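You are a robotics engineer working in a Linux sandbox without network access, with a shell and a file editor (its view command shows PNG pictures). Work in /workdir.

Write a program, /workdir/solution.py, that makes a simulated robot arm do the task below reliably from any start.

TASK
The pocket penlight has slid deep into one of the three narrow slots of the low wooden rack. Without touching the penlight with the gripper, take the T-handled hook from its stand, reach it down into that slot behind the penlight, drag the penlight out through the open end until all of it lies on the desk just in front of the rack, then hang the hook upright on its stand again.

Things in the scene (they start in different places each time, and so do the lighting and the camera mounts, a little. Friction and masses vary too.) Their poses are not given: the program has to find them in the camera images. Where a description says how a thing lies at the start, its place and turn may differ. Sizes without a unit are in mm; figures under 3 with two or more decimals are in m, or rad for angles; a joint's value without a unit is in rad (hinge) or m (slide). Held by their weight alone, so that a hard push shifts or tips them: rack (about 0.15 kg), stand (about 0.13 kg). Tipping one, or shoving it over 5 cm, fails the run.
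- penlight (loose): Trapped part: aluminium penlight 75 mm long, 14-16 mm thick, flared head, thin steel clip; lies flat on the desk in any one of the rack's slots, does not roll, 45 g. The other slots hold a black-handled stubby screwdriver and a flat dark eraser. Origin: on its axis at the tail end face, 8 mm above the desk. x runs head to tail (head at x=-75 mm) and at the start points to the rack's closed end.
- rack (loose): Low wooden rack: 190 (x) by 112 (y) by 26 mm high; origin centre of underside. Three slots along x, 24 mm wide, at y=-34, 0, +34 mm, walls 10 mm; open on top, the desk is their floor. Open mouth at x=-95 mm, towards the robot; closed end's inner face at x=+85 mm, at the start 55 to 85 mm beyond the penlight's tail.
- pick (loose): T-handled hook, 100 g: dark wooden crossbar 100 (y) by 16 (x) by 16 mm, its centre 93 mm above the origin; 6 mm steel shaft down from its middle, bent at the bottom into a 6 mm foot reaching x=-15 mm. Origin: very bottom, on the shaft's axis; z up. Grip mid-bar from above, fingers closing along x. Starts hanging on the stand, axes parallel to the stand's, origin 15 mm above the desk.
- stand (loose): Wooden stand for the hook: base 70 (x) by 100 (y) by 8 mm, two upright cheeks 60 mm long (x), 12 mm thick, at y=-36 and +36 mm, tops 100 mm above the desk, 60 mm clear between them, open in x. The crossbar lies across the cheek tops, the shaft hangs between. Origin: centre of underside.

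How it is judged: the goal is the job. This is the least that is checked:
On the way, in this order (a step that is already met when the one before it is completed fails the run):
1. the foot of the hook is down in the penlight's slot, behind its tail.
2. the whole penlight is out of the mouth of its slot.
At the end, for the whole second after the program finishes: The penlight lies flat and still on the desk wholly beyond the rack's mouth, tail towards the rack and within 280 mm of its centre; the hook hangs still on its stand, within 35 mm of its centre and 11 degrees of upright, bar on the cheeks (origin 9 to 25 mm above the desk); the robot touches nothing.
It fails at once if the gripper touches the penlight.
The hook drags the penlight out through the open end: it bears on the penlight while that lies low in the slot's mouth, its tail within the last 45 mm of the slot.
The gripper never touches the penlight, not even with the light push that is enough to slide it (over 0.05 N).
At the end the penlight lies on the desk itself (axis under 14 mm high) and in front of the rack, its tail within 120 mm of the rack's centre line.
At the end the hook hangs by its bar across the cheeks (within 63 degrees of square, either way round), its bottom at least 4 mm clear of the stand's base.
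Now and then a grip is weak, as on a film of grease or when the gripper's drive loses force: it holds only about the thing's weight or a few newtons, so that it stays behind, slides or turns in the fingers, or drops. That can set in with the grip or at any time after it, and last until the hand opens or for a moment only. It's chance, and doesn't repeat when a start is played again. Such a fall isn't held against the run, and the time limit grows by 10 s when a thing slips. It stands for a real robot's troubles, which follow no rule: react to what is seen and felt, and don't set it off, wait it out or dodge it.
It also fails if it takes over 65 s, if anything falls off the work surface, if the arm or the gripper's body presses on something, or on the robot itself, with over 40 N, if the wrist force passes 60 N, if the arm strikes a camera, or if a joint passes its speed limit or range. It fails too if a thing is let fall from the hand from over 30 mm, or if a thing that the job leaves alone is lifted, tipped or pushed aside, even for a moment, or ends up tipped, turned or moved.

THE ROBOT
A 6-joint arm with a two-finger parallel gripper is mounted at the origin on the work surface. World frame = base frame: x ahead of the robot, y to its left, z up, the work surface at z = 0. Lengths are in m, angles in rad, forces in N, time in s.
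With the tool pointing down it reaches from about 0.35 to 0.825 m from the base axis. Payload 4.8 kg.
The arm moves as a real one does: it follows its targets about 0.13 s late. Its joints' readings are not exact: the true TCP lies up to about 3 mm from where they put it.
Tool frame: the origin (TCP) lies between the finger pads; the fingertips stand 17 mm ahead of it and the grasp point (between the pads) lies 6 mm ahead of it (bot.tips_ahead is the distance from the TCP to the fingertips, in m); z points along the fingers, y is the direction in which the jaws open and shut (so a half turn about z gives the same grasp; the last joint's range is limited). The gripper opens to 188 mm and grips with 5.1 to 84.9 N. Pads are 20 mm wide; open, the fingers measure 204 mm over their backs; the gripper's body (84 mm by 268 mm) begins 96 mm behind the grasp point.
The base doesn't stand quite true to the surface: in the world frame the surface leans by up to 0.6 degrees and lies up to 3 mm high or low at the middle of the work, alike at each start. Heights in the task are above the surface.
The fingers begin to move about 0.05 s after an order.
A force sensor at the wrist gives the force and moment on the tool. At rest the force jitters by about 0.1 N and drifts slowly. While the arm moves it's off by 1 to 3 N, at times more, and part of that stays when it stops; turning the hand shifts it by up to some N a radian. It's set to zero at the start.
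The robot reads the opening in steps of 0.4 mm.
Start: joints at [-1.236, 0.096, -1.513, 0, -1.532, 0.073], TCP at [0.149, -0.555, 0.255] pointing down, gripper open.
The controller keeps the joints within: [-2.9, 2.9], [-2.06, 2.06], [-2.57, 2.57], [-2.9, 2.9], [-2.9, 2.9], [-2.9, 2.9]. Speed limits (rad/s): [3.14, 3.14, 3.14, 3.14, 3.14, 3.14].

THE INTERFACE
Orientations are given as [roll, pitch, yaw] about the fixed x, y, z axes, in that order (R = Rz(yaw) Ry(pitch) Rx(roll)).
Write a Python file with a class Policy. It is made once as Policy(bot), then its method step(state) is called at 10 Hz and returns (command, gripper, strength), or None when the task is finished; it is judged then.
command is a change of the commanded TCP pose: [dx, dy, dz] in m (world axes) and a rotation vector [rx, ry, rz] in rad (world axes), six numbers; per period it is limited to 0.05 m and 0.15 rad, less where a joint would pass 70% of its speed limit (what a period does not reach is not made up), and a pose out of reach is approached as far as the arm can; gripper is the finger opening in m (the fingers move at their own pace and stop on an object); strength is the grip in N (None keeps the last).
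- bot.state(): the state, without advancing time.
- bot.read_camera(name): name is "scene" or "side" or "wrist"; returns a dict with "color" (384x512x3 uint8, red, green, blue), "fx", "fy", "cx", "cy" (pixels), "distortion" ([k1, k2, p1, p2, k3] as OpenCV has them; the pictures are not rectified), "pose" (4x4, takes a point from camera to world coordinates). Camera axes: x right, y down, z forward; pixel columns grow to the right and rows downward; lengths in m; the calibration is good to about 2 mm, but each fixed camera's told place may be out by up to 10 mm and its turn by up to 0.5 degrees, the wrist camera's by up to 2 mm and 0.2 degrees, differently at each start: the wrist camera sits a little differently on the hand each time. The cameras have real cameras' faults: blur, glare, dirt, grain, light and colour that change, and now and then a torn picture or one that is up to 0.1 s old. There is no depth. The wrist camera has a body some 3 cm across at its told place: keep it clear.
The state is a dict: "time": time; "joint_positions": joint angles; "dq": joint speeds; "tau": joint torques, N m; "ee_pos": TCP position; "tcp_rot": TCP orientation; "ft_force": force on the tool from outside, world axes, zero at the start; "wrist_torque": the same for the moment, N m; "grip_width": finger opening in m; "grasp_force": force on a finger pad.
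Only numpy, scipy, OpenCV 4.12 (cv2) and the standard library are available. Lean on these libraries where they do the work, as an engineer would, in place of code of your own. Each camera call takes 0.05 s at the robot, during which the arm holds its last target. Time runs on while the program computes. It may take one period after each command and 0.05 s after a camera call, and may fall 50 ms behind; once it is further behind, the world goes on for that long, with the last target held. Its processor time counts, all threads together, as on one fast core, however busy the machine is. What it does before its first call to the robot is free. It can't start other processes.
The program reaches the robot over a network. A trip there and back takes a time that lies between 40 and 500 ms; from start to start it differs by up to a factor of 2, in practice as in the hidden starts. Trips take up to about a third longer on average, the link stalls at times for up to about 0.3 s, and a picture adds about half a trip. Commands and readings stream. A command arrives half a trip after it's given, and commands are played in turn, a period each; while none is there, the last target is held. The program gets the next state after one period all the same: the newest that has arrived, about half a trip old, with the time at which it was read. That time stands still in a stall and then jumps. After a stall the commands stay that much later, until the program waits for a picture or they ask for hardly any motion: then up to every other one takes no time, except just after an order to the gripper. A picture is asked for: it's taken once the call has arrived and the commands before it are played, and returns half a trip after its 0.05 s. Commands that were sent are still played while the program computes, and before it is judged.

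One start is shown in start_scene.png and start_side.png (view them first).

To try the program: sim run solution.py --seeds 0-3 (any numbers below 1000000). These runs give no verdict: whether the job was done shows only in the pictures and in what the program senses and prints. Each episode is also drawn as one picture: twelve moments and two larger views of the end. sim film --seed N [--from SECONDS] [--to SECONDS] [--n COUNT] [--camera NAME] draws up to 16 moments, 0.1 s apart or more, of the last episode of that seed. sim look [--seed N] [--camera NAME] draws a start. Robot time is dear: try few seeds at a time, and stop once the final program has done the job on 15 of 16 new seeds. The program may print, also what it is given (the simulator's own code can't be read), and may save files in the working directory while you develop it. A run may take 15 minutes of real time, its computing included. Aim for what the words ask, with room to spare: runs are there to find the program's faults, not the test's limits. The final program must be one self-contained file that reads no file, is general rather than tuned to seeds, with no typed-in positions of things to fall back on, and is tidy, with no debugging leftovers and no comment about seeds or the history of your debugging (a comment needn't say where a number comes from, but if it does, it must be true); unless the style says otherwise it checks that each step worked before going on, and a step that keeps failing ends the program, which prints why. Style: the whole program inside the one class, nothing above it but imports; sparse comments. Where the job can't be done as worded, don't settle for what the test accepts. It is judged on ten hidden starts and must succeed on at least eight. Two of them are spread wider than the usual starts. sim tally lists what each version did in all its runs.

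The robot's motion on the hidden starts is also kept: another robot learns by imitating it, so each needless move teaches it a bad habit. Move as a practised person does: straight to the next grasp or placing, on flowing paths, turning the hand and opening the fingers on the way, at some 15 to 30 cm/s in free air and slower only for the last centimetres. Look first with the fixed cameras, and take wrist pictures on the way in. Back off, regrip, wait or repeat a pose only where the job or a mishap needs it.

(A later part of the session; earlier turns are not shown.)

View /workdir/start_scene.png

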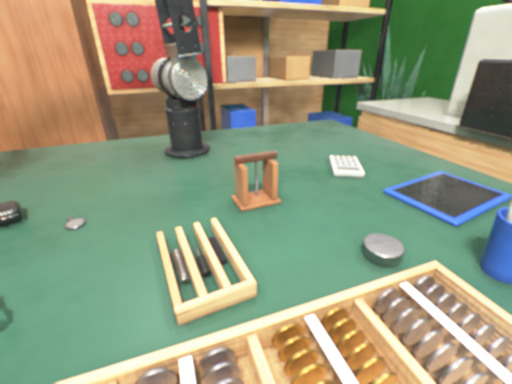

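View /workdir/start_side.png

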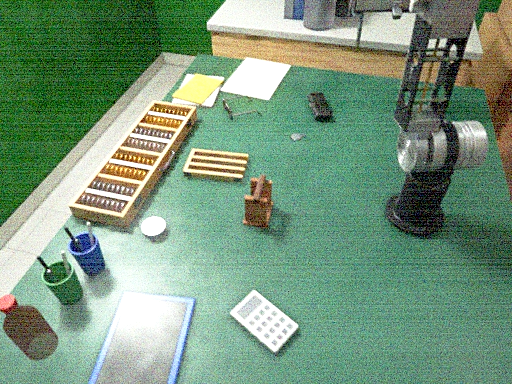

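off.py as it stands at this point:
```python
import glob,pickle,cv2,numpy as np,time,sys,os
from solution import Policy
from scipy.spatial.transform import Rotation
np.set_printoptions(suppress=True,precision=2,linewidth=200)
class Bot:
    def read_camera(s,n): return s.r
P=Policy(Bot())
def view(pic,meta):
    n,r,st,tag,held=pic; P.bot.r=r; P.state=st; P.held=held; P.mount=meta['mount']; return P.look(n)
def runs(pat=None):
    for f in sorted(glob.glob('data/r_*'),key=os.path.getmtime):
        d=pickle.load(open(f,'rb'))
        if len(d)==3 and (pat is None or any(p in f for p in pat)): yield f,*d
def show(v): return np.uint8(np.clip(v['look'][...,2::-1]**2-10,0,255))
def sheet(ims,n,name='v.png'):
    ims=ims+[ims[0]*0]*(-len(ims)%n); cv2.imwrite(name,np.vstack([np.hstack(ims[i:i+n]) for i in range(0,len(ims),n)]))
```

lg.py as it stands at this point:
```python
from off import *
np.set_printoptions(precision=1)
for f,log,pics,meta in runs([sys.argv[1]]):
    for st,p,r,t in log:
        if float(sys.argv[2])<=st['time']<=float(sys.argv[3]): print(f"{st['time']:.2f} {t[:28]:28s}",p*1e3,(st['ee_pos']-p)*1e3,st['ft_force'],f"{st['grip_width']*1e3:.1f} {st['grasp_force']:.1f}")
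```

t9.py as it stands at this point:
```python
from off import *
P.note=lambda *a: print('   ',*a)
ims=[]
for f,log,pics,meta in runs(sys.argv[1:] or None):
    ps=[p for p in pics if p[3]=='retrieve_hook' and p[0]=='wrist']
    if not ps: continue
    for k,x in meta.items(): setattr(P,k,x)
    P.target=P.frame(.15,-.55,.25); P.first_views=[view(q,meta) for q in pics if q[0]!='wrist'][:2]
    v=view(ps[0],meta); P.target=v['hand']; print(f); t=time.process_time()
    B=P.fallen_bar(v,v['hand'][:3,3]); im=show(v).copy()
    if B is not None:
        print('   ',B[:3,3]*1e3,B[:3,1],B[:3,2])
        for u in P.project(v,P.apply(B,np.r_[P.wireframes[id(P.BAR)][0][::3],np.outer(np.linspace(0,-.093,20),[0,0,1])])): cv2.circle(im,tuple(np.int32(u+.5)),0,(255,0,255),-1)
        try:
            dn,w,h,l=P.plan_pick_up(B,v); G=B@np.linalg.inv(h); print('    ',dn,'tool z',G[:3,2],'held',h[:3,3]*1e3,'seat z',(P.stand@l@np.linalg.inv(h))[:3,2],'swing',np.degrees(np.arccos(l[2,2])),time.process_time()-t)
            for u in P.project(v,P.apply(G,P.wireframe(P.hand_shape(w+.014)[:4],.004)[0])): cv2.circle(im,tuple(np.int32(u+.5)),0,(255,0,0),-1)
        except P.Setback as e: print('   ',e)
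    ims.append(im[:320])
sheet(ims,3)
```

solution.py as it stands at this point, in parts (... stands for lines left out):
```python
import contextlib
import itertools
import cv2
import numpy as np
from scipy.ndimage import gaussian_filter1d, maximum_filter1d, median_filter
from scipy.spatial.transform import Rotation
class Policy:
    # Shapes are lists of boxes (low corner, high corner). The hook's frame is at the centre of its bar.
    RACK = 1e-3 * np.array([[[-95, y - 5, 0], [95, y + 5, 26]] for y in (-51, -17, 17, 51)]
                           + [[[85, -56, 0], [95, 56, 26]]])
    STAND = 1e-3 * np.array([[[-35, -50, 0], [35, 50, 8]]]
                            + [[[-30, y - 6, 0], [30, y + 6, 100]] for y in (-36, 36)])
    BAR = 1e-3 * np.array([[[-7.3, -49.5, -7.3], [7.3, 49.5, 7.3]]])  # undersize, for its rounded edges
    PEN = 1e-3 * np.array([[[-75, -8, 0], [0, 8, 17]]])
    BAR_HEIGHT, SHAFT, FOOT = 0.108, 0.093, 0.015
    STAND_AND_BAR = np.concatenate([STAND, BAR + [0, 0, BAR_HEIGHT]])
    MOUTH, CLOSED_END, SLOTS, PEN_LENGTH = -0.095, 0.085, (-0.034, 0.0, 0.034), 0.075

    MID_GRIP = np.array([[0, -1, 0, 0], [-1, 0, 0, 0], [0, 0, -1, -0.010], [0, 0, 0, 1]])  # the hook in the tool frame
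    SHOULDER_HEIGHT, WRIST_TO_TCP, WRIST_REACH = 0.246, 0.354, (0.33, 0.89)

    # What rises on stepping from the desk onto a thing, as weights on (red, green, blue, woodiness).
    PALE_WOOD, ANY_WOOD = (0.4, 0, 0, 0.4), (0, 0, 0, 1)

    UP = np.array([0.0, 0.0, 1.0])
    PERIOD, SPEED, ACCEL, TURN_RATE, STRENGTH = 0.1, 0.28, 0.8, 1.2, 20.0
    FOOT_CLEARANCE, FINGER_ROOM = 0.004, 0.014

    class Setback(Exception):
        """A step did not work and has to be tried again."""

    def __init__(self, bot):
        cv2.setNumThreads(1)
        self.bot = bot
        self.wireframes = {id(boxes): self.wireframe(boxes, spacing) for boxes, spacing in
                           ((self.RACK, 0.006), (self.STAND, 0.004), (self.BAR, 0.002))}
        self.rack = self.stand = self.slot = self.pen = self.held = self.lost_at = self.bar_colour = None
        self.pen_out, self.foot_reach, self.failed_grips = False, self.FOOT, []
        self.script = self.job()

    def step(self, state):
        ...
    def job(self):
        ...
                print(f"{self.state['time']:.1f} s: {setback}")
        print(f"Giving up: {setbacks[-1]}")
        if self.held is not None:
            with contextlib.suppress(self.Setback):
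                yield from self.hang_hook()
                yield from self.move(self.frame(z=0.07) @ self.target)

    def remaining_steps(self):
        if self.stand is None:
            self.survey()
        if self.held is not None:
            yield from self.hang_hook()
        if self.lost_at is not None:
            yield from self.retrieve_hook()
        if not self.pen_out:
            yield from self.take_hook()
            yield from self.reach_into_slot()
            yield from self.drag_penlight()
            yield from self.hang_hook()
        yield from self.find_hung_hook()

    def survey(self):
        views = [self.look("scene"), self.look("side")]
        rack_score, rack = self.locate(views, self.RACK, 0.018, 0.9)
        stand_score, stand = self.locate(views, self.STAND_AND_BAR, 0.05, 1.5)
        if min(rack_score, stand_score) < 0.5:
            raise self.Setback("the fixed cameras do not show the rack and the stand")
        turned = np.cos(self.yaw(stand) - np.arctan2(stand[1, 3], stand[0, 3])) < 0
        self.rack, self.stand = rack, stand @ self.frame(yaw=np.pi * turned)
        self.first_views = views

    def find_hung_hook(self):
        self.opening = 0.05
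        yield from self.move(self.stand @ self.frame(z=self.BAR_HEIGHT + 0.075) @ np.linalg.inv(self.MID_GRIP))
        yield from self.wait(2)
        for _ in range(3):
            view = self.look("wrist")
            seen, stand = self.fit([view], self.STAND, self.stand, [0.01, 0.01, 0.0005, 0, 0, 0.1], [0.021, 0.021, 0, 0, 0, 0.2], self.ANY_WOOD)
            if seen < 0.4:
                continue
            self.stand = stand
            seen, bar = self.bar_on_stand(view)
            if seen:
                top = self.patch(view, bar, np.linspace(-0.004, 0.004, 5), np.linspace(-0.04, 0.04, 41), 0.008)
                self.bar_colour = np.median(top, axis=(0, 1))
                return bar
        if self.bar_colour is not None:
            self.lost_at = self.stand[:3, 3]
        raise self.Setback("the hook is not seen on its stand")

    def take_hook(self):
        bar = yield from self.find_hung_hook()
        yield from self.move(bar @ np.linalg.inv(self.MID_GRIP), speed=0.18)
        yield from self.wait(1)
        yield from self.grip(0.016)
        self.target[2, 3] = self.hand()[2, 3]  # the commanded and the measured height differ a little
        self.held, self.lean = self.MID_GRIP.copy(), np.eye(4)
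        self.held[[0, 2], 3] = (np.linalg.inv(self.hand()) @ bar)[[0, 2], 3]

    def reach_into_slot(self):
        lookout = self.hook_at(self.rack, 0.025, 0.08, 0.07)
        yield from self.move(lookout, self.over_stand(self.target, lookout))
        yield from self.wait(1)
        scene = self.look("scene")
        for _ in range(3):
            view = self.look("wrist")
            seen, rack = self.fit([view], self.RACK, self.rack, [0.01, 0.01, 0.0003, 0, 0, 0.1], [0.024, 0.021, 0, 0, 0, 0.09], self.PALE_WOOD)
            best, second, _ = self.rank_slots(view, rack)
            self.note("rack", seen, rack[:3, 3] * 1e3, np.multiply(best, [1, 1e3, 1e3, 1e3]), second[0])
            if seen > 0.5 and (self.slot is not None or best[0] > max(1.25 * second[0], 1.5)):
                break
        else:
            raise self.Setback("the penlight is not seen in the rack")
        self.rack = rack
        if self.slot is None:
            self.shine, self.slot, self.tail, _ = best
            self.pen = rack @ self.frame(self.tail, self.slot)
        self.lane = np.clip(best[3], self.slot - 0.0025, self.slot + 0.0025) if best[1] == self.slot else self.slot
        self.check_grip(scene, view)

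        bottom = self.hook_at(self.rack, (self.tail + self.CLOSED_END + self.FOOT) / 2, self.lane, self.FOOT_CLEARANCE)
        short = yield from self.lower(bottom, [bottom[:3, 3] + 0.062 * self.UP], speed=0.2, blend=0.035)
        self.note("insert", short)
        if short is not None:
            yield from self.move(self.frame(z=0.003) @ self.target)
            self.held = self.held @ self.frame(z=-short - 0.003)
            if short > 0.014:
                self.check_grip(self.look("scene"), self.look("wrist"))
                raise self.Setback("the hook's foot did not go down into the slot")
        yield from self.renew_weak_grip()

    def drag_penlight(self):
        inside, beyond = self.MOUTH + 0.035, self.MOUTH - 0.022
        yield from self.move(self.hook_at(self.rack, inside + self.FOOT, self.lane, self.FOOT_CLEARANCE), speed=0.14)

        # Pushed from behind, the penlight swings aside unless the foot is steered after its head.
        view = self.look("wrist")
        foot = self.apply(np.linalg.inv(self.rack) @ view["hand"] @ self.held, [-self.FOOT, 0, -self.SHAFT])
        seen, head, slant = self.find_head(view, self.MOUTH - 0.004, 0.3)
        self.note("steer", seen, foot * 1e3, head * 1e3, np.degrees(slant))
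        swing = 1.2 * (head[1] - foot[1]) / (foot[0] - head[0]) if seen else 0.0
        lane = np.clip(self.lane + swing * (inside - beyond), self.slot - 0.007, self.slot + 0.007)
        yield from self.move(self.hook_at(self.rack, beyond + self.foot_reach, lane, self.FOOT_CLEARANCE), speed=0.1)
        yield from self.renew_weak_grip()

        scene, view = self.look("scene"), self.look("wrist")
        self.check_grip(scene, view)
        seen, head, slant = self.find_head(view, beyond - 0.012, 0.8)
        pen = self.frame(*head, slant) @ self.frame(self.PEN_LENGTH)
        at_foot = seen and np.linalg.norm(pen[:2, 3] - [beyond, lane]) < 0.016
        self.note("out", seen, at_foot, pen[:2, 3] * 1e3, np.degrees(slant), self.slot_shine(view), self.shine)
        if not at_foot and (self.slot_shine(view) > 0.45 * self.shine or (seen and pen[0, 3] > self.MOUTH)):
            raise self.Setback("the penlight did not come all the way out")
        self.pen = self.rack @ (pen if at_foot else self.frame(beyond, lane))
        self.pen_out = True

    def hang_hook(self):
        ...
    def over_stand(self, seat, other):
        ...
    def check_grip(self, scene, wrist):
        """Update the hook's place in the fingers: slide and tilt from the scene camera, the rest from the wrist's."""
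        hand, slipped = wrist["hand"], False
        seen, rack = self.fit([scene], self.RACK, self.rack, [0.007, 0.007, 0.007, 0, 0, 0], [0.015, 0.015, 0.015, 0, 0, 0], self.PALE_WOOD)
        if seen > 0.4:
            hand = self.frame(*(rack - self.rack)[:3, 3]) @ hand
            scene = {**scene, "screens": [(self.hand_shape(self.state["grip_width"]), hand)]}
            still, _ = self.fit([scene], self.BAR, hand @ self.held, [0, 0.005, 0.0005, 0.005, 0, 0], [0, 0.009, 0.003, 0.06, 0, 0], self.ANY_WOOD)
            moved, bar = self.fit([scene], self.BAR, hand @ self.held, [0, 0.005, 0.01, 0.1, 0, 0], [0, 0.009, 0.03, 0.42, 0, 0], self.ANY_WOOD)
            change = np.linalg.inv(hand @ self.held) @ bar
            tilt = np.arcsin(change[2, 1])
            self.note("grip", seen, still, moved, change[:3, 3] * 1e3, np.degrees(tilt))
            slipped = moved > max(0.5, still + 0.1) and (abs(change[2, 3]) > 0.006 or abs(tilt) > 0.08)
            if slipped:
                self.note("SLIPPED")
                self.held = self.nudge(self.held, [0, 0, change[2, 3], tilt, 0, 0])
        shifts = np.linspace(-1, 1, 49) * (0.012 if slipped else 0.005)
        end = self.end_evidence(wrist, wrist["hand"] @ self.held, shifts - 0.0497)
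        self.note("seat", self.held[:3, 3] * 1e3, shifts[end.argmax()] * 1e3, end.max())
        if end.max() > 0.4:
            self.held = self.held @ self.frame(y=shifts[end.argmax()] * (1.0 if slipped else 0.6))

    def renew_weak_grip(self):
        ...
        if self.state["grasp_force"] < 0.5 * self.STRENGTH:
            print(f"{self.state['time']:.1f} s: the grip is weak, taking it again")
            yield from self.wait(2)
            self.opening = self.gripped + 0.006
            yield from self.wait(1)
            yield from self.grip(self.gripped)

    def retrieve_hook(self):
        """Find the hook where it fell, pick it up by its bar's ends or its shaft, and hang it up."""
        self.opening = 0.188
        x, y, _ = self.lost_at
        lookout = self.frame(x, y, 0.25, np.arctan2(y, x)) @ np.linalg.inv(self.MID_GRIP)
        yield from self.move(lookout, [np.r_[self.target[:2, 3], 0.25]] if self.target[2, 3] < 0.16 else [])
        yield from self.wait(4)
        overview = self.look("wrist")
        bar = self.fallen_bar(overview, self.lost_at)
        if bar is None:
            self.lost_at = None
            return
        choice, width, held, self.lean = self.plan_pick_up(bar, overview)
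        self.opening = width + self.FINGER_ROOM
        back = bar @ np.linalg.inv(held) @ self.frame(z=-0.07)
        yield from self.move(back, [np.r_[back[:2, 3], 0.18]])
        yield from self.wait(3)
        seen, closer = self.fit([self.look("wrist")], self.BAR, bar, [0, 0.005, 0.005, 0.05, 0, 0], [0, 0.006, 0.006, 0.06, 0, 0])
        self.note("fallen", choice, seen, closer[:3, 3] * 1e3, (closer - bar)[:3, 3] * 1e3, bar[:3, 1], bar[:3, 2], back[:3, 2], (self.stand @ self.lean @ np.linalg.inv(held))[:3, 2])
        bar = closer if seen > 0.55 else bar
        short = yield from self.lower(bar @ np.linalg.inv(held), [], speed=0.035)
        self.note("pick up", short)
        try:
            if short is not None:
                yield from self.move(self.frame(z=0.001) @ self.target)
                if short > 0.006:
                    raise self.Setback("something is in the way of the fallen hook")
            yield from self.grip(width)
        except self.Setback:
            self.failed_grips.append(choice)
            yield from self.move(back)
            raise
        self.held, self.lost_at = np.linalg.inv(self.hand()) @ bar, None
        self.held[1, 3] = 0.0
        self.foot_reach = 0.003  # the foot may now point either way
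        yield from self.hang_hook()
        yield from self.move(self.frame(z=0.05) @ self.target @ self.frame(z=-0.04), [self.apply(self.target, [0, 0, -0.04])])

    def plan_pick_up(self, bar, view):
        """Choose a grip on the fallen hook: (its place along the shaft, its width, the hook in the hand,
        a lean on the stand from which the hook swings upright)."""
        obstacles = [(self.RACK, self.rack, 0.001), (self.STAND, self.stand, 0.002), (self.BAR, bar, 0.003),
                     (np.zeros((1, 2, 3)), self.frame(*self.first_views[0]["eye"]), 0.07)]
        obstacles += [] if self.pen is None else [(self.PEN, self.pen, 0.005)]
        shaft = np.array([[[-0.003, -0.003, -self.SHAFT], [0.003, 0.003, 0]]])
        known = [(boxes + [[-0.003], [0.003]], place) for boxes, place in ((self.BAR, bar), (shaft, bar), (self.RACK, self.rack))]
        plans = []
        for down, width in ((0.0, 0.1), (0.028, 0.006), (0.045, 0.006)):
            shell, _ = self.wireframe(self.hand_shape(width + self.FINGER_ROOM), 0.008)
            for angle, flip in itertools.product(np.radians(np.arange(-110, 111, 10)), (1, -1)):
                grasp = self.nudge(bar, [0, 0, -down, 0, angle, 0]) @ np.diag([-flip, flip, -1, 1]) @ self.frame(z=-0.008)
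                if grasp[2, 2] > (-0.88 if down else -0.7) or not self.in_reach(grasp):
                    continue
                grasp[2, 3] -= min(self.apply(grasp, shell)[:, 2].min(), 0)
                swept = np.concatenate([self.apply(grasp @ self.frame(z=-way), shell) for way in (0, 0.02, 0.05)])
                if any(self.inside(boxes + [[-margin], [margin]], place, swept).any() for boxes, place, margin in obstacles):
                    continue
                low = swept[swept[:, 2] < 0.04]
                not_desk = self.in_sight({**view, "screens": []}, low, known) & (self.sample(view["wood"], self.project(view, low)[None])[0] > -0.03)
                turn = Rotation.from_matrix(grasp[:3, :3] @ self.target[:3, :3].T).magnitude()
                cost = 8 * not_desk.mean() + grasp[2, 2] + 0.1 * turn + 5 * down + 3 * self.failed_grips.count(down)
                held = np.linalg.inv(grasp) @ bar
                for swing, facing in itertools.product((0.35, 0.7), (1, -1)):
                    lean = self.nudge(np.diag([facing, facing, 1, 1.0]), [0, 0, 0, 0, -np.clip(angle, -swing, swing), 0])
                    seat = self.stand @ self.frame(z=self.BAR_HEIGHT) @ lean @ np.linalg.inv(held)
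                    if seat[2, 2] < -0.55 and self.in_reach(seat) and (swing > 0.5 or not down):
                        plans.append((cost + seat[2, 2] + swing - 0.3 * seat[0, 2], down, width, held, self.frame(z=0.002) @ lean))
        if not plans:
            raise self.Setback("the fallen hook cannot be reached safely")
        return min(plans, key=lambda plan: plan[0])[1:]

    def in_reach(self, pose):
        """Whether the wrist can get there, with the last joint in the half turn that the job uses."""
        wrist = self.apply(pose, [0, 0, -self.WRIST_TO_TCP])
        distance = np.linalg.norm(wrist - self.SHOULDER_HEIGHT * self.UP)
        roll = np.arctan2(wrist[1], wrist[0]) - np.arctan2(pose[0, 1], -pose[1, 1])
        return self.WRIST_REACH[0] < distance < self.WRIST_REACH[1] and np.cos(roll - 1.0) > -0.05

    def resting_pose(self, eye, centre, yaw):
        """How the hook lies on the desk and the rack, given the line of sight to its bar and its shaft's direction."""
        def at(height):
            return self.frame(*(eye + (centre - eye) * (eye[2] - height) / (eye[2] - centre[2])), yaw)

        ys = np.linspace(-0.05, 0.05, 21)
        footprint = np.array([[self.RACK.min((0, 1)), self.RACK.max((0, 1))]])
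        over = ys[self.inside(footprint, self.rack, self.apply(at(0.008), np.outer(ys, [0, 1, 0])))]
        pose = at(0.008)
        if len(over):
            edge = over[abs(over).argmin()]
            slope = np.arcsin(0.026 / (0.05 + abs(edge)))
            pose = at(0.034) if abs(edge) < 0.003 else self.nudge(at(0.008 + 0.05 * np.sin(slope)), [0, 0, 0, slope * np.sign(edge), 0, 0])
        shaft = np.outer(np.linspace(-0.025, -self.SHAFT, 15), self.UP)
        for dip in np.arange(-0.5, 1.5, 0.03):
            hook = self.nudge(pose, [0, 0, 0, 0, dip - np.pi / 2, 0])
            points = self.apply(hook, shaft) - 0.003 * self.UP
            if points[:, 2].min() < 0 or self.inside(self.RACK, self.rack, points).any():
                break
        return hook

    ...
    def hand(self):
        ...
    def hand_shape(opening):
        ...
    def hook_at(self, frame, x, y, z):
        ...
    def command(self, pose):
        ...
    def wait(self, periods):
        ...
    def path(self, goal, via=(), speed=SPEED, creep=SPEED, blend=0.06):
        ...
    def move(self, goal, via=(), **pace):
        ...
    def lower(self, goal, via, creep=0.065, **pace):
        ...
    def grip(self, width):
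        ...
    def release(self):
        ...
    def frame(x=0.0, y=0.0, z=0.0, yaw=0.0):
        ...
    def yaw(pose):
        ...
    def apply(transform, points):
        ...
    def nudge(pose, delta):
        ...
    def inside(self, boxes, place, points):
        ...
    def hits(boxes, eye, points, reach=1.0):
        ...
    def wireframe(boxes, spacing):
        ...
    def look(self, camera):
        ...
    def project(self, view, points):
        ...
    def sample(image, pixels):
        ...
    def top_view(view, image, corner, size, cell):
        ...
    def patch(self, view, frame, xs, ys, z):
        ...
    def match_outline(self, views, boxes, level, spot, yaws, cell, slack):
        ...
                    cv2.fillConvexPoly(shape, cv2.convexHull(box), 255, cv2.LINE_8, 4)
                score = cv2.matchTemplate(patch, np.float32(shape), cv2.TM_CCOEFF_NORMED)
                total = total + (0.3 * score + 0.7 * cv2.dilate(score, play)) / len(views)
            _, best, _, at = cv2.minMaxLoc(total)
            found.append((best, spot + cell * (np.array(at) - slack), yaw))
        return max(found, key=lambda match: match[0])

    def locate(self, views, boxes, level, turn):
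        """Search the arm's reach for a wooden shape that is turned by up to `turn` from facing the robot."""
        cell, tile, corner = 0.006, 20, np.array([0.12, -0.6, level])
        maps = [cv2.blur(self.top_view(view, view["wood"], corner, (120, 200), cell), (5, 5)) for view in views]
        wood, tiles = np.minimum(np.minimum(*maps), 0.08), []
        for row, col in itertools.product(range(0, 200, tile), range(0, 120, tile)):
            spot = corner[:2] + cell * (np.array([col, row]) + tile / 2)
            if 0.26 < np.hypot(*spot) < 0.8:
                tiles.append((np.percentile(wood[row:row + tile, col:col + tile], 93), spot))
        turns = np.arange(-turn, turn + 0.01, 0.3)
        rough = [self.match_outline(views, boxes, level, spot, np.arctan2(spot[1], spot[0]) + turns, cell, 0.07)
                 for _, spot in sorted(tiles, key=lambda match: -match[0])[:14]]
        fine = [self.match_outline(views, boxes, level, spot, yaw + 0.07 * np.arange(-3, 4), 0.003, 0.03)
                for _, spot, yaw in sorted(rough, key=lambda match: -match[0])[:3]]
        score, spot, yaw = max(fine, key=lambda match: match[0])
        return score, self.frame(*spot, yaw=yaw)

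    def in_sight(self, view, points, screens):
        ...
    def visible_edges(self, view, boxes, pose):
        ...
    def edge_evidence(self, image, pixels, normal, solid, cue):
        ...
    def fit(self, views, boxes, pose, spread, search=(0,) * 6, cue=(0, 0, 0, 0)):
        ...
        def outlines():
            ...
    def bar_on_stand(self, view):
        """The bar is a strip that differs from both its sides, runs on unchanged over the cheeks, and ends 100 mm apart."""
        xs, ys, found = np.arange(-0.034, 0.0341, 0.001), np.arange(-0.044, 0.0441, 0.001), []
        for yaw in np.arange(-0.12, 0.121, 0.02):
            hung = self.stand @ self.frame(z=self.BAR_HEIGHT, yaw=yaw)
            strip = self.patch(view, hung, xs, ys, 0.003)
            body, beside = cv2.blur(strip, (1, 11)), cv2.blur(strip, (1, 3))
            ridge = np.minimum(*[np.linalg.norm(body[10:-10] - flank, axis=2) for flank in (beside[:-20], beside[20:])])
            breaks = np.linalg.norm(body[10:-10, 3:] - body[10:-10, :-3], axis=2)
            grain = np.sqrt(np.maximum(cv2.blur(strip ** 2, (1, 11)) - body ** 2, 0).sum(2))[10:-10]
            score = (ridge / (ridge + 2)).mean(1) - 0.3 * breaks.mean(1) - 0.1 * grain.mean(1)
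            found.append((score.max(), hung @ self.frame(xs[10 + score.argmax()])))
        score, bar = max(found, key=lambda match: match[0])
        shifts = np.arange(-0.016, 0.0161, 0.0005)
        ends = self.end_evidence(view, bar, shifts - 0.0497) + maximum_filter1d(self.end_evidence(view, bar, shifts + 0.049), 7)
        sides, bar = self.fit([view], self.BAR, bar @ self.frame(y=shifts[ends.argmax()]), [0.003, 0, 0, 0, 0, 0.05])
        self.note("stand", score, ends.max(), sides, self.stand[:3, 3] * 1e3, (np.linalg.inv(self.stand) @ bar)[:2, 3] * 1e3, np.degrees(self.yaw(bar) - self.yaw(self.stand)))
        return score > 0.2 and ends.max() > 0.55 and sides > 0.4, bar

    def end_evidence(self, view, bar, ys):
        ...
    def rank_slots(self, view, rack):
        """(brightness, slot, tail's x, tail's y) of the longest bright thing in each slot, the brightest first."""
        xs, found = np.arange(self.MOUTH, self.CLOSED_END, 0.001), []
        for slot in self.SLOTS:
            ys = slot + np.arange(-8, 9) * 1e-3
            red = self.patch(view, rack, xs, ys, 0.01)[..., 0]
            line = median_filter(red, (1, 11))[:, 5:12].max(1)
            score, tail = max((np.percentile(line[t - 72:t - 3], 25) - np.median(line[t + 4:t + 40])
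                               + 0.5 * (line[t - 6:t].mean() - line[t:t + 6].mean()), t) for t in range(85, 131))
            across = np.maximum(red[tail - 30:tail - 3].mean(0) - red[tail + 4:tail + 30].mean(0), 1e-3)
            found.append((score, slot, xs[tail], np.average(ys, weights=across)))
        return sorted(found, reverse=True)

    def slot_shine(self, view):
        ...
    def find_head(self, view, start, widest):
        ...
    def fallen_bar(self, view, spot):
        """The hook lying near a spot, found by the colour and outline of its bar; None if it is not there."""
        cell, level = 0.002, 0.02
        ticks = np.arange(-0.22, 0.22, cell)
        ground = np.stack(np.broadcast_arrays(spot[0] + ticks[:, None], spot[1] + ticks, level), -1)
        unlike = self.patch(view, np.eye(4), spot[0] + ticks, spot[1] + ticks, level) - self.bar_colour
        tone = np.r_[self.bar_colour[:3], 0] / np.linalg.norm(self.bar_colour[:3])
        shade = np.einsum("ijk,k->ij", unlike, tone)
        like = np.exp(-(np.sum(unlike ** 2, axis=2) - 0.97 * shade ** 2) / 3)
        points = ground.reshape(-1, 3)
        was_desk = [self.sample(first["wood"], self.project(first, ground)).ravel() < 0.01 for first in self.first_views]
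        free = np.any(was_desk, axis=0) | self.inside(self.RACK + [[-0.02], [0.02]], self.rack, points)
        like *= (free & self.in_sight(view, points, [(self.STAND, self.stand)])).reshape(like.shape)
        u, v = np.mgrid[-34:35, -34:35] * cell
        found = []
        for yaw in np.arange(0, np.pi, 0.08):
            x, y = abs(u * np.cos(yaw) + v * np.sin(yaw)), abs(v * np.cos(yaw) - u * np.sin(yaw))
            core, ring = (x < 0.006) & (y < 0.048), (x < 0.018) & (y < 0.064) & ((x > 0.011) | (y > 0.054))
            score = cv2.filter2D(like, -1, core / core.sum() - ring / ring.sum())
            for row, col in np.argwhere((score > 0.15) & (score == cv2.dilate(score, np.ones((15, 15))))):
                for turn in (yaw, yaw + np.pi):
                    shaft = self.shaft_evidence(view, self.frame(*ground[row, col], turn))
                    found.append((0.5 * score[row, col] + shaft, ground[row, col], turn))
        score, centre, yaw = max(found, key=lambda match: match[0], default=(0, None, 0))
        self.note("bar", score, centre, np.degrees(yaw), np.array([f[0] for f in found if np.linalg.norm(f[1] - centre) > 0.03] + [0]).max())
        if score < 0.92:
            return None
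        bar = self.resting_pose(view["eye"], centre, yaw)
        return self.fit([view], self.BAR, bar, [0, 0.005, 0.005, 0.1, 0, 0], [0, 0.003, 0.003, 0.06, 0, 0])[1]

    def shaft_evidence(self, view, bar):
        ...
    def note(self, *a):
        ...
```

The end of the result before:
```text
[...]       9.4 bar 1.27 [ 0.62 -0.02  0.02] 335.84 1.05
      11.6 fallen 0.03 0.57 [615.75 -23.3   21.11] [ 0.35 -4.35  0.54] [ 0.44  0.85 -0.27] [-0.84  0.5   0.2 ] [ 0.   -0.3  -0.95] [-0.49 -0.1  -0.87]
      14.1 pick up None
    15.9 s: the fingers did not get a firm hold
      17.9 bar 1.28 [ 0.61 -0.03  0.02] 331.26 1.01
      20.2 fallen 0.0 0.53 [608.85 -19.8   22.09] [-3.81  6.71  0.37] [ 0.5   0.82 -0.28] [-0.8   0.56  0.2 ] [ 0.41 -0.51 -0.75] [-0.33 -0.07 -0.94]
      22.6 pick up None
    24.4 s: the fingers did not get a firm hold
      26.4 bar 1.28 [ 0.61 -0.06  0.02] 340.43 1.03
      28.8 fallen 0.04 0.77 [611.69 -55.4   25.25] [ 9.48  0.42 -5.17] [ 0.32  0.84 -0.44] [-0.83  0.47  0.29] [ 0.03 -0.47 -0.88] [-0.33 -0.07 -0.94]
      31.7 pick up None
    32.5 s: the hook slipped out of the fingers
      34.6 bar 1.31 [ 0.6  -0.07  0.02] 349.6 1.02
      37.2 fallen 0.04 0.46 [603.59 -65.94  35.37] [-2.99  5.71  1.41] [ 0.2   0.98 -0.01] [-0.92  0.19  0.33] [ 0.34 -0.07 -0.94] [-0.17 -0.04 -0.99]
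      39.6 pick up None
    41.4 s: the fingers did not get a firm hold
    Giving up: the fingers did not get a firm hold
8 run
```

```bash
cd /workdir; python3 - <<'E'
from off import *
ims=[]
for f,log,pics,meta in runs(['r_13040828','r_13102029','r_65339818']):
    ps=[p for p in pics if p[3]=='retrieve_hook']
    for p in (ps+ps)[:4]: im=np.ascontiguousarray(p[1]['color'][:320,:,::-1]); cv2.putText(im,f[-7:-4]+' %.1f'%p[2]['time'],(2,14),0,.5,(0,0,255),2); ims.append(im)
sheet(ims,4)
E
```

View /workdir/v.png

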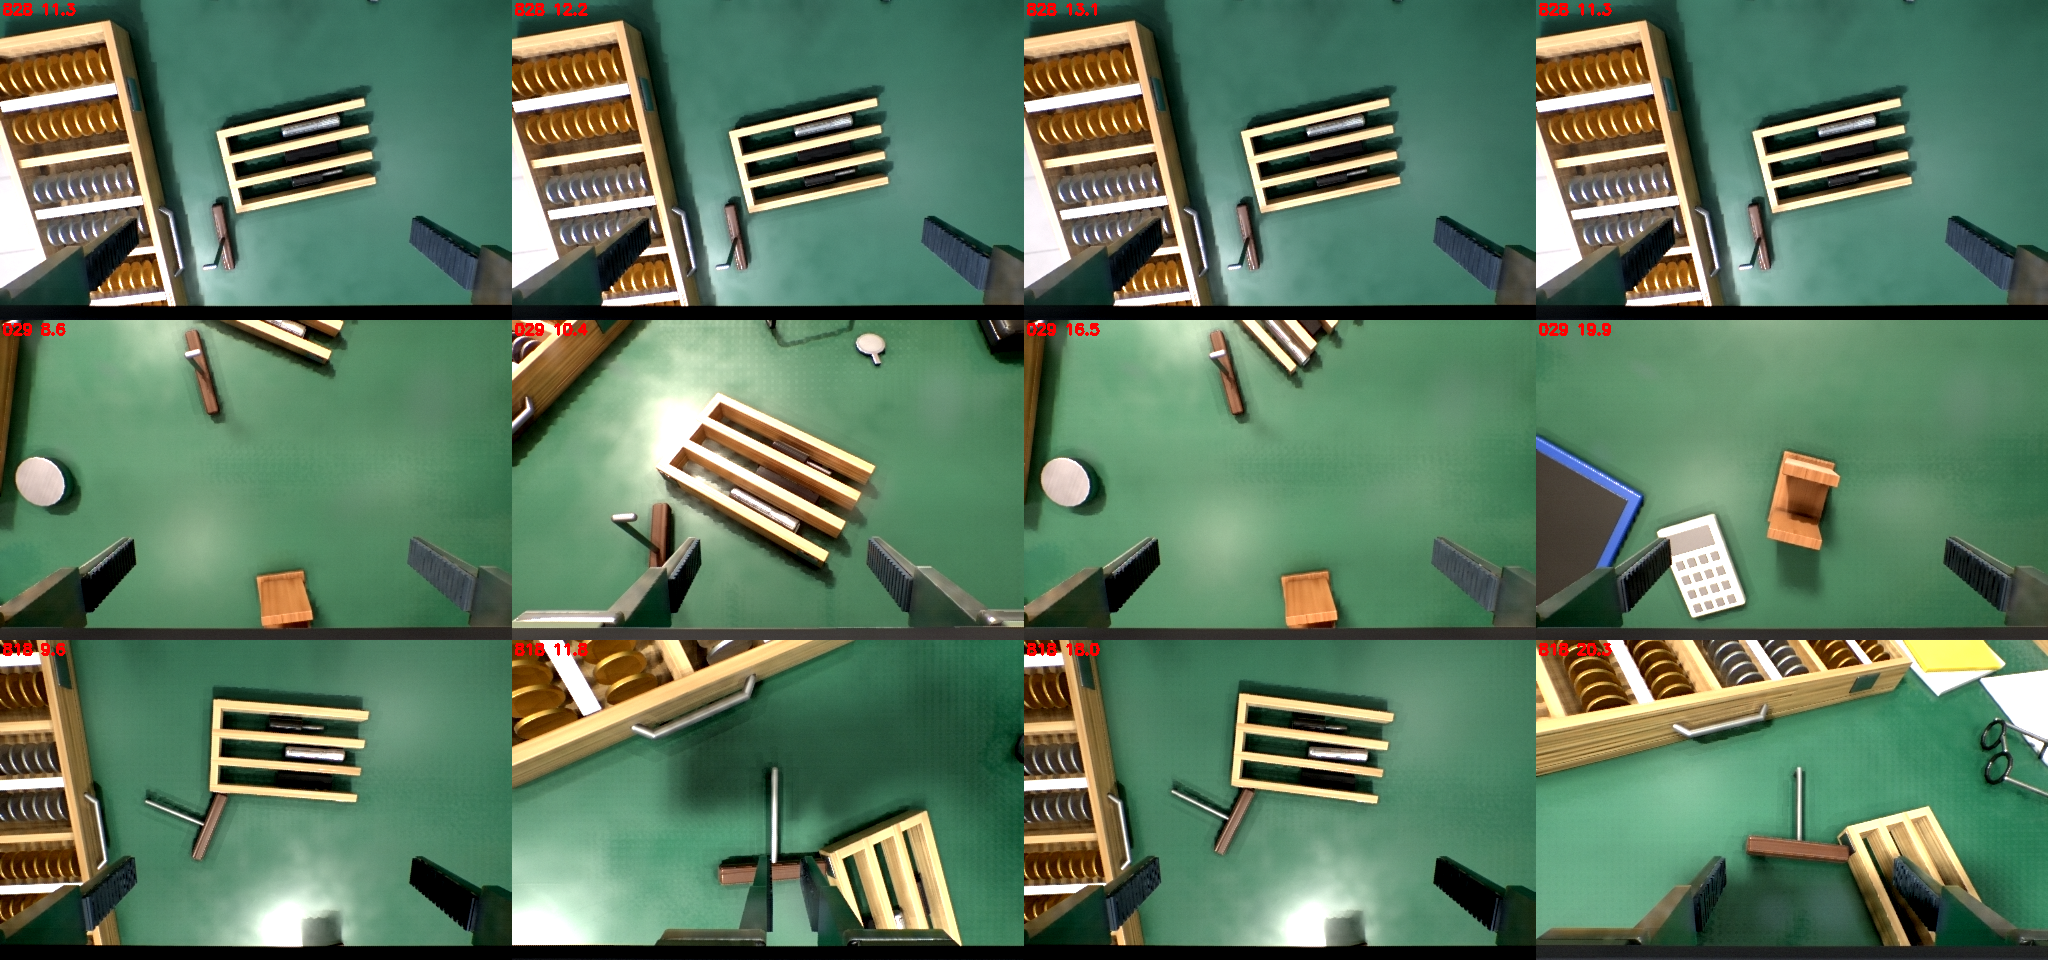

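```bash
cd /workdir; python3 - <<'E'
s=open('solution.py').read()
def rep(a,b,n=1):
    global s
    assert s.count(a)>=1,a
    s=s.replace(a,b)
a=s.index('    def remaining_steps'); b=s.index('    def find_hung_hook')
s=s[:a]+'''    def remaining_steps(self):
        if self.held is not None:
            yield from self.hang_hook()
        if self.unlocated:
            self.survey()
        if self.lost_at is not None:
            yield from self.retrieve_hook()
        if not self.pen_out:
            yield from self.take_hook()
            yield from self.reach_into_slot()
            yield from self.drag_penlight()
            yield from self.hang_hook()
        yield from self.find_hung_hook()

    def survey(self):
        self.fixed_views = [self.look("scene"), self.look("side")]
        if "rack" in self.unlocated:
            self.rack = self.locate("rack", self.RACK, 0.018, 1.2)
        if "stand" in self.unlocated:
            stand = self.locate("stand", self.STAND_AND_BAR, 0.05, 1.5)
            self.stand = stand @ self.frame(yaw=np.pi * (stand[0, 0] < 0))
        self.unlocated = set()

        # Of the two ways round to hold the bar, take the nearer one unless the last joint would run out of range.
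        twist = max(np.arctan2(thing[1, 3], thing[0, 3]) - self.yaw(thing) for thing in (self.rack, self.stand))
        self.side = 1 if twist < 1.1 else -1
        self.mid_grip = np.diag([self.side, self.side, 1, 1]) @ self.MID_GRIP

'''+s[b:]
rep("np.linalg.inv(self.MID_GRIP)","np.linalg.inv(self.mid_grip)")
rep("self.MID_GRIP.copy()","self.mid_grip.copy()")
rep("def locate(self, views, boxes, level, turn):","def locate(self, name, boxes, level, turn):")
rep("        cell, tile, corner = 0.006","        views, cell, tile, corner = self.fixed_views, 0.006")
rep("        return score, self.frame(*spot, yaw=yaw)","""        if score < 0.5:
            raise self.Setback(f"the fixed cameras do not show the {name}")
        return self.frame(*spot, yaw=yaw)""")
rep("first_views","fixed_views"); rep('first["wood"], self.project(first, ground)).ravel() < 0.01 for first in','fixed["wood"], self.project(fixed, ground)).ravel() < 0.01 for fixed in')
rep("        self.rack = self.stand = self.slot","        self.unlocated = {\"rack\", \"stand\"}\n        self.slot")
rep('''        if self.bar_colour is not None:
            self.lost_at = self.stand[:3, 3]
''','''        if self.bar_colour is None:
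            self.unlocated.add("stand")
        else:
            self.lost_at = self.stand[:3, 3]
''')
rep('''        else:
            raise self.Setback("the penlight is not seen in the rack")''','''        else:
            self.unlocated.add("rack")
            raise self.Setback("the penlight is not seen in the rack")''')
rep("lookout = self.hook_at(self.rack, 0.025, 0.08, 0.07)","lookout = self.hook_at(self.rack, *((0.025, 0.08) if self.side > 0 else (0.065, -0.04)), 0.07)")
rep("@ self.held, shifts - 0.0497)","@ self.held, shifts - self.side * self.BAR_END)")
rep("ends = self.end_evidence(view, bar, shifts - 0.0497) + maximum_filter1d(self.end_evidence(view, bar, shifts + 0.049), 7)",
"near, far = (self.end_evidence(view, bar, shifts + sign * self.side * self.BAR_END) for sign in (-1, 1))\n        ends = near + maximum_filter1d(far, 9)")
rep("BAR_HEIGHT, SHAFT, FOOT = 0.108, 0.093, 0.015","BAR_HEIGHT, BAR_END, SHAFT, FOOT = 0.108, 0.0497, 0.093, 0.015")
rep("np.cos(roll - 1.0)","np.cos(roll - self.side)")
rep("        for yaw in np.arange(-0.12, 0.121, 0.02):\n","        untouched = self.bar_colour is None\n        for yaw in [0.0] if untouched else np.arange(-0.2, 0.201, 0.025):\n")
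rep("[0.003, 0, 0, 0, 0, 0.05])","[0.003, 0, 0, 0, 0, 0.01 if untouched else 0.05])")
rep("return score > 0.2 and ends.max() > 0.55 and sides > 0.4, bar","return score + sides > (0.55 if untouched else 0.7) and ends.max() > 0.45, bar")
rep('''            score, tail = max((np.percentile(line[t - 72:t - 3], 25) - np.median(line[t + 4:t + 40])
                               + 0.5 * (line[t - 6:t].mean() - line[t:t + 6].mean()), t) for t in range(85, 131))
            across = np.maximum(red[tail - 30:tail - 3].mean(0) - red[tail + 4:tail + 30].mean(0), 1e-3)
''','''            clear = self.in_sight(view, self.apply(rack, np.outer(xs, [1, 0, 0]) + [0, slot, 0.01]), [])
            clear[:138] = True
            score, tail = max((np.percentile(line[t - 72:t - 3], 25) - np.median(line[t + 4:t + 40][clear[t + 4:t + 40]])
                               + 0.5 * (line[t - 6:t].mean() - line[t:t + 6].mean()), t) for t in range(85, 131))
            across = np.maximum(red[tail - 30:tail - 3].mean(0) - red[tail + 3:tail + 12].mean(0), 1e-3)
''')
rep("np.linalg.norm(pen[:2, 3] - [beyond, lane]) < 0.016","abs(pen[1, 3] - lane) < 0.014 and -0.026 < pen[0, 3] - beyond < 0.014")
# fallen hook
rep('''        if bar is None:
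            self.lost_at = None
            return
''','''        if bar is None:
            self.lost_at = None
            return
        if bar[2, 2] < -0.9:
            yield from self.topple(bar)
            raise self.Setback("the hook stood on its bar and had to be laid down")
''')
rep("        bar = closer if seen > 0.55 else bar\n","        if seen < 0.45:\n            raise self.Setback(\"the fallen hook is not seen clearly\")\n        bar = closer\n")
rep('''    def plan_pick_up''','''    def topple(self, bar):
        """Tip an upside-down hook over, away from the rack and the stand or else towards the robot."""
        def crowding(way):
            landing = bar[:2, 3] + 0.08 * way * bar[:2, 0]
            return np.linalg.norm(landing) - 3 * sum(min(np.linalg.norm(landing - thing[:2, 3]), 0.14) for thing in (self.rack, self.stand))

        push = min((1, -1), key=crowding) * bar[:3, 0]
        yaw = self.yaw(bar) + np.pi * (bar[:2, 0] @ bar[:2, 3] < 0)
        start = self.frame(*(bar[:2, 3] - 0.04 * push[:2]), 0.085, yaw) @ np.linalg.inv(self.mid_grip)
        self.opening = 0.0
        yield from self.move(start, [start[:3, 3] + 0.1 * self.UP])
        yield from self.move(self.frame(*(0.07 * push)) @ start, speed=0.08)

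    def plan_pick_up''')
rep("ys = np.linspace(-0.05, 0.05, 21)","ys = np.linspace(-0.04, 0.04, 17)")
rep('''                    found.append((0.5 * score[row, col] + shaft, ground[row, col], turn))
        score, centre, yaw = max(found, key=lambda match: match[0], default=(0, None, 0))
''','''                    found.append((0.5 * score[row, col] + shaft, ground[row, col], turn, False))
                found.append((0.5 * score[row, col] + 0.6, ground[row, col], yaw, True))
        score, centre, yaw, standing = max(found, key=lambda match: match[0], default=(0, None, 0, False))
''')
rep('''        bar = self.resting_pose(view["eye"], centre, yaw)
''','''        if standing:
            return self.frame(*centre, yaw) @ np.diag([1, -1, -1, 1])
        bar = self.resting_pose(view["eye"], centre, yaw)
''')
rep('self.note("bar", score,','self.note("bar", standing, score,')
rep('''        ticks = np.arange(-0.22, 0.22, cell)''','''        ticks = np.arange(-0.32, 0.32, cell)''')
rep('''"""The hook lying near a spot, found by the colour and outline of its bar; None if it is not there."""''','''"""The hook near a spot, found by its bar's colour and outline, or None. With no shaft beside it, it stands upside down."""''')
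open('solution.py','w').write(s)
t=open('t9.py').read().replace("first_views","fixed_views").replace("    v=view(ps[0],meta);","    P.side=1; v=view(ps[0],meta);").replace("    if B is not None:","    if B is not None and B[2,2]>-.9:")
open('t9.py','w').write(t)
E
python3 t9.py | grep -E "^data| bar|cannot"
cat > t12.py <<'E'
from off import *
rows=[]; P.side=1
for f,log,pics,meta in runs():
    if '703455173' in f: continue
    for k,x in meta.items(): setattr(P,k,x)
    d=[l[0]['ft_force'][2] for l in log if l[3].startswith('drag')]
    out=[]
    for a,b in zip(pics,pics[1:]):
        if a[0]=='scene' and a[4] is not None and b[0]=='wrist':
            P.note=lambda *x: out.append(np.r_[x[1:4],x[4][2],x[5]].round(2).tolist()) if x[0]=='grip' else out.append('SLIP') if x[0]=='SLIPPED' else 0
            w=view(b,meta); P.target=w['hand']; s=view(a,meta); P.check_grip(s,w)
    if out: print(f[-8:-4],'Fz',np.round([np.mean(d),np.max(d)],1) if d else '',meta['rack'][:2,3],out)
E
python3 t12.py
```

```text
data/r_428064192.pkl
    bar False 1.2223206 [ 0.75 -0.02  0.02] 180.0 0.8942016959190369
data/r_427792564.pkl
    bar False 1.1905621 [0.54 0.13 0.02] 68.75493541569878 0.9519484043121338
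data/r_427884098.pkl
    bar False 1.226736 [0.76 0.04 0.02] 169.59550735872367 0.8662506341934204
data/r_427710226.pkl
    bar False 1.2555778 [0.68 0.13 0.02] 18.334649444186343 0.9584457874298096
data/r_464669705.pkl
    bar False 1.1889347 [0.58 0.02 0.02] 248.7549354156988 0.9044002294540405
data/r_651144697.pkl
    bar False 0.97704566 [0.75 0.05 0.02] 178.76283208081685 0.9088563323020935
data/r_651013200.pkl
    bar False 1.15794 [0.63 0.13 0.02] 169.59550735872367 0.9883888959884644
data/r_673661572.pkl
    bar False 0.9196468 [ 0.9  -0.15  0.02] 262.5059224988385 0.8999707698822021
data/r_13040828.pkl
    bar False 0.9515226 [ 0.67 -0.13  0.02] 184.58366236104658 0.9385192394256592
data/r_12963160.pkl
    bar False 1.2800521 [ 0.58 -0.04  0.02] 169.59550735872367 0.9393381476402283
data/r_13102029.pkl
    bar False 0.9241865 [ 0.45 -0.06  0.02] 290.00789666511804 0.7974467277526855
data/r_13101724.pkl
    bar False 1.0174586 [ 0.74 -0.03  0.02] 174.17916971977027 0.9211001396179199
data/r_36443603.pkl
    bar False 1.3203413 [ 0.67 -0.05  0.02] 331.2608579145374 0.916886568069458
data/r_49998663.pkl
    bar False 1.3302883 [0.59 0.08 0.02] 221.25296124941926 0.8481088876724243
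data/r_52459051.pkl
    bar False 1.2876792 [0.68 0.06 0.02] 4.583662361046586 0.9739454388618469
data/r_65339818.pkl
    bar False 1.2687612 [ 0.62 -0.02  0.02] 335.84452027558393 1.0501399040222168
8888 Fz [-0.9 -0. ] [ 0.6  -0.02] [[0.71, 0.67, 0.71, 1.09, 1.06], [0.76, 0.88, 0.71, -3.62, 0.35]]
8567 Fz [-1.   0.4] [ 0.64 -0.02] [[0.81, 0.76, 0.7, 1.57, -0.34], [0.81, 0.63, 0.62, -1.7, 2.18]]
8575 Fz [-1.3  0.2] [ 0.57 -0.08] [[0.71, 0.69, 0.6, 3.64, -0.33], [0.72, 0.81, 0.77, 0.01, -1.14]]
8572 Fz [-1.2 -0.2] [ 0.58 -0.15] [[0.76, 0.85, 0.81, 1.33, -0.12], [0.83, 0.83, 0.82, -3.05, 0.05]]
7680 Fz [-1.   0.4] [ 0.63 -0.07] [[0.76, 0.76, 0.76, 2.52, -0.16], [0.81, 0.85, 0.89, -4.65, -0.65]]
5774 Fz [-1.  -0.1] [ 0.53 -0.09] [[0.76, 0.77, 0.75, 2.72, -0.04], [0.78, 0.63, 0.66, -0.05, 0.41]]
4966 Fz [-1.  -0.1] [ 0.65 -0.11] [[0.84, 0.88, 0.82, 4.24, 0.36], [0.88, 0.94, 0.95, -1.82, 0.75]]
2993 Fz [-1.  -0.5] [ 0.54 -0.02] [[0.88, 0.51, 0.57, 2.18, 0.69], [0.89, 0.73, 0.67, -2.6, 0.54]]
4192 Fz  [ 0.64 -0.11] [[0.83, 0.45, 0.36, -36.6, -30.8]]
2564 Fz [-0.8  0.2] [0.54 0.03] [[0.79, 0.55, 0.59, 0.84, 1.19], [0.84, 0.87, 0.73, -2.63, -2.91]]
4098 Fz  [0.61 0.  ] [[0.82, 0.12, 0.17, 30.62, -14.23]]
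2722 Fz [-0.9 -0.1] [0.53 0.03] [[0.85, 0.73, 0.69, 3.34, 0.37], [0.87, 0.9, 0.82, -2.15, 0.71]]
9705 Fz [-1.1  0.4] [ 0.62 -0.22] [[0.77, 0.62, 0.61, 2.36, 0.21], [0.78, 0.82, 0.78, -2.14, 0.36]]
4697 Fz  [ 0.62 -0.02] [[0.92, 0.08, 0.19, -32.19, 21.74]]
1374 Fz [-0.9  0.2] [ 0.54 -0.04] [[0.91, 0.71, 0.7, 3.2, -1.18], [0.88, 0.64, 0.66, -2.05, 2.8]]
7215 Fz [-1.2 -0.3] [ 0.6  -0.05] [[0.65, 0.79, 0.77, -0.73, 0.28], [0.71, 0.95, 0.83, -4.34, 0.39]]
1572 Fz  [0.59 0.03] [[0.95, 0.52, 0.43, -5.52, -13.18]]
5499 Fz [-1.  0.] [0.64 0.02] [[0.7, 0.37, 0.59, -8.86, 9.37], 'SLIP', [0.67, 0.76, 0.76, -4.14, 1.01]]
8040 Fz [-0.8  0.1] [ 0.57 -0.05] [[0.76, 0.45, 0.7, -9.87, 3.94], 'SLIP', [0.75, 0.75, 0.74, -2.01, 0.52]]
5282 Fz [ 3.6 17.3] [ 0.63 -0.09] [[0.86, 0.39, 0.78, -12.35, -6.37], 'SLIP', [0.88, 0.64, 0.65, -3.46, -3.39]]
0828 Fz  [ 0.58 -0.11] [[0.75, 0.71, 0.69, -4.55, 0.93]]
3160 Fz [-1.1 -0.3] [ 0.62 -0.02] [[0.93, 0.62, 0.57, 2.65, 0.54], [0.88, 0.86, 0.86, -2.24, 0.32]]
1724 Fz [-1.  -0.3] [ 0.61 -0.12] [[0.79, 0.68, 0.71, -6.78, -1.61], [0.79, 0.75, 0.65, 0.22, 0.03], [0.77, 0.78, 0.68, -2.6, -2.78]]
3603 Fz [-0.9  0.2] [ 0.52 -0.05] [[0.8, 0.92, 0.92, 0.2, -0.52], [0.81, 0.83, 0.83, 0.51, -0.17], [0.8, 0.85, 0.85, -3.18, -0.29]]
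8663 Fz [-0.9  0.1] [ 0.63 -0.17] [[0.78, 0.66, 0.62, -0.12, -0.42], [0.83, 0.78, 0.71, -2.76, -1.9]]
9051 Fz [-1.1 -0.1] [ 0.64 -0.14] [[0.77, 0.39, 0.35, 5.94, 0.92], [0.74, 0.45, 0.58, 2.25, 4.43]]
9818 Fz  [ 0.51 -0.11] [[0.83, 0.35, 0.4, 24.57, 18.18]]
```

```bash
cd /workdir; python3 lg.py 703765282 9.4 11.8; python3 - <<'E'
s=open('solution.py').read()
s=s.replace("0.5 * score[row, col] + shaft","score[row, col] + shaft").replace("0.5 * score[row, col] + 0.6","score[row, col] + 0.62").replace("if score < 0.92:","if score < 1.15:")
open('solution.py','w').write(s)
E
python3 t9.py | grep -E " bar|cannot"
```

```text
9.43 reach_into_slot/lower        [ 681.5 -116.4   87.3] [ 0.1 -1.5 14.7] [-0.1 -0.3 -1. ] 15.8 20.0
9.53 reach_into_slot/lower        [ 681.5 -116.4   87.3] [ 0.1 -1.5  8.4] [-0.4  0.3 -0.8] 15.8 20.0
9.62 reach_into_slot/lower        [ 681.5 -116.4   87.3] [-0.2 -1.3  3. ] [ 0.1 -0.2 -1.2] 15.8 20.0
9.72 drag_penlight/move           [ 677.8 -116.8   87.3] [ 3.6 -0.1  0.3] [-0.3  0.2 -1.1] 15.8 20.0
9.82 drag_penlight/move           [ 666.5 -118.    87.3] [15.2  1.6 -0. ] [ 0.   0.1 -0.7] 15.8 20.0
9.93 drag_penlight/move           [ 653.  -119.4   87.3] [27.8  3.2 -2.3] [-0.3  2.6 17.3] 15.8 19.9
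10.03 drag_penlight/move           [ 639.4 -120.8   87.3] [38.6  4.9 -2.1] [2.4 0.1 6. ] 15.8 20.0
10.12 drag_penlight/move           [ 625.8 -122.3   87.3] [41.6  6.8 -2. ] [ 2.4 -0.2  5.6] 15.8 20.0
10.22 drag_penlight/move           [ 612.2 -123.7   87.3] [42.3  7.7 -1.9] [ 1.8 -0.5  4.1] 15.8 20.0
10.32 drag_penlight/move           [ 598.6 -125.1   87.3] [42.6  7.9 -1.7] [ 2.3 -0.4  4.5] 15.8 20.0
10.43 drag_penlight/move           [ 587.4 -126.3   87.3] [40.3  7.7 -1.6] [ 2.  -0.5  4.7] 15.8 20.0
10.53 drag_penlight/move           [ 583.6 -126.7   87.3] [30.5  6.6 -1.4] [ 1.1 -0.2  5.3] 15.8 20.0
10.62 drag_penlight/move           [ 580.6 -127.5   87.3] [20.8  5.9 -1.3] [ 0.8 -0.1  4.4] 15.8 20.0
10.85 drag_penlight/move           [ 572.7 -129.5   87.3] [14.   5.3 -1.1] [1.  0.6 3.3] 15.8 20.0
10.95 drag_penlight/move           [ 564.2 -131.6   87.3] [20.   6.8 -1.1] [0.5 0.3 3.1] 15.8 20.0
11.05 drag_penlight/move           [ 555.7 -133.7   87.3] [23.3  8.4 -1. ] [1.8 0.4 2. ] 15.8 20.0
11.15 drag_penlight/move           [ 547.2 -135.8   87.3] [24.   9.6 -0.9] [1.4 1.4 1.4] 15.8 20.0
11.25 drag_penlight/move           [ 538.7 -137.9   87.3] [23.9  8.5 -0.8] [0.6 0.7 0.5] 15.8 20.0
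11.35 drag_penlight/move           [ 530.7 -139.9   87.3] [23.2  7.5 -0.7] [ 0.2 -0.3  0.6] 15.8 20.0
11.45 drag_penlight/move           [ 527.7 -140.7   87.3] [17.6  5.6 -0.6] [-0.  -0.4 -0.2] 15.8 20.0
11.55 hang_hook/lower              [ 528.  -140.7   91.2] [ 9.1  3.2 -4.5] [0.5 0.4 0.8] 15.8 20.0
    bar False 1.566206 [ 0.75 -0.02  0.02] 180.0 1.0972346067428589
    bar False 1.5179377 [0.54 0.13 0.02] 68.75493541569878 1.0639973878860474
    bar False 1.6329374 [0.76 0.04 0.02] 165.0118449976771 1.040522575378418
    bar False 1.6551045 [0.67 0.13 0.02] 13.750987083139757 1.1506513357162476
    bar False 1.4869593 [0.58 0.02 0.02] 248.7549354156988 1.0141010284423828
    bar True 1.2048998 [ 0.84 -0.1   0.02] 91.67324722093173 1.181514024734497
    bar False 1.4510055 [0.63 0.13 0.02] 169.59550735872367 1.2065058946609497
    bar True 1.1748883 [ 0.9  -0.1   0.02] 87.08958485988514 1.1538889408111572
    bar True 1.2970386 [ 0.85 -0.17  0.02] 91.67324722093173 1.1935505867004395
    bar False 1.6820674 [ 0.58 -0.04  0.02] 169.59550735872367 1.0706713199615479
    bar False 1.0184035 [ 0.45 -0.06  0.02] 290.00789666511804 1.0148934125900269
    bar False 1.2988117 [ 0.74 -0.03  0.02] 174.17916971977027 1.0073473453521729
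    bar False 1.7536459 [ 0.67 -0.05  0.02] 331.2608579145374 1.2537730932235718
    bar False 1.7731991 [0.59 0.08 0.02] 221.25296124941926 1.1162177324295044
    bar False 1.7302412 [0.68 0.06 0.02] 0.0 1.1349033117294312
    bar False 1.6631122 [ 0.62 -0.02  0.02] 335.84452027558393 1.2438212633132935
```

```bash
cd /workdir; sed -i 's/\.ravel() < 0.01 for fixed/.ravel() < -0.03 for fixed/; s/FOOT_CLEARANCE, FINGER_ROOM = 0.004/FOOT_CLEARANCE, FINGER_ROOM = 0.005/' solution.py; python3 t9.py | grep -E " bar|cannot"
```

```text
    bar False 1.5873973 [ 0.75 -0.02  0.02] 180.0 1.0375969409942627
    bar False 1.5179377 [0.54 0.13 0.02] 68.75493541569878 1.0639973878860474
    bar False 1.6449575 [0.76 0.04 0.02] 169.59550735872367 0.8613919615745544
    bar False 1.6551045 [0.67 0.13 0.02] 13.750987083139757 1.1506513357162476
    bar False 1.4869593 [0.58 0.02 0.02] 248.7549354156988 0.9282783269882202
    bar False 1.1100934 [0.75 0.05 0.02] 178.76283208081685 0.825558066368103
    bar False 1.4510055 [0.63 0.13 0.02] 169.59550735872367 1.2065058946609497
    bar True 1.0981125 [ 0.88 -0.15  0.02] 91.67324722093173 1.0004732608795166
    bar True 1.2984359 [ 0.85 -0.17  0.02] 91.67324722093173 1.1935505867004395
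    bar False 1.6820674 [ 0.58 -0.04  0.02] 169.59550735872367 1.0706713199615479
    bar False 1.0184035 [ 0.45 -0.06  0.02] 290.00789666511804 1.0148934125900269
    bar False 1.2988117 [ 0.74 -0.03  0.02] 174.17916971977027 1.0073473453521729
    bar False 1.7536459 [ 0.67 -0.05  0.02] 331.2608579145374 1.059988260269165
    bar False 1.7731991 [0.59 0.08 0.02] 221.25296124941926 1.0123445987701416
    bar False 1.7302412 [0.68 0.06 0.02] 0.0 1.1349033117294312
    bar False 1.6631122 [ 0.62 -0.02  0.02] 335.84452027558393 1.2438212633132935
```

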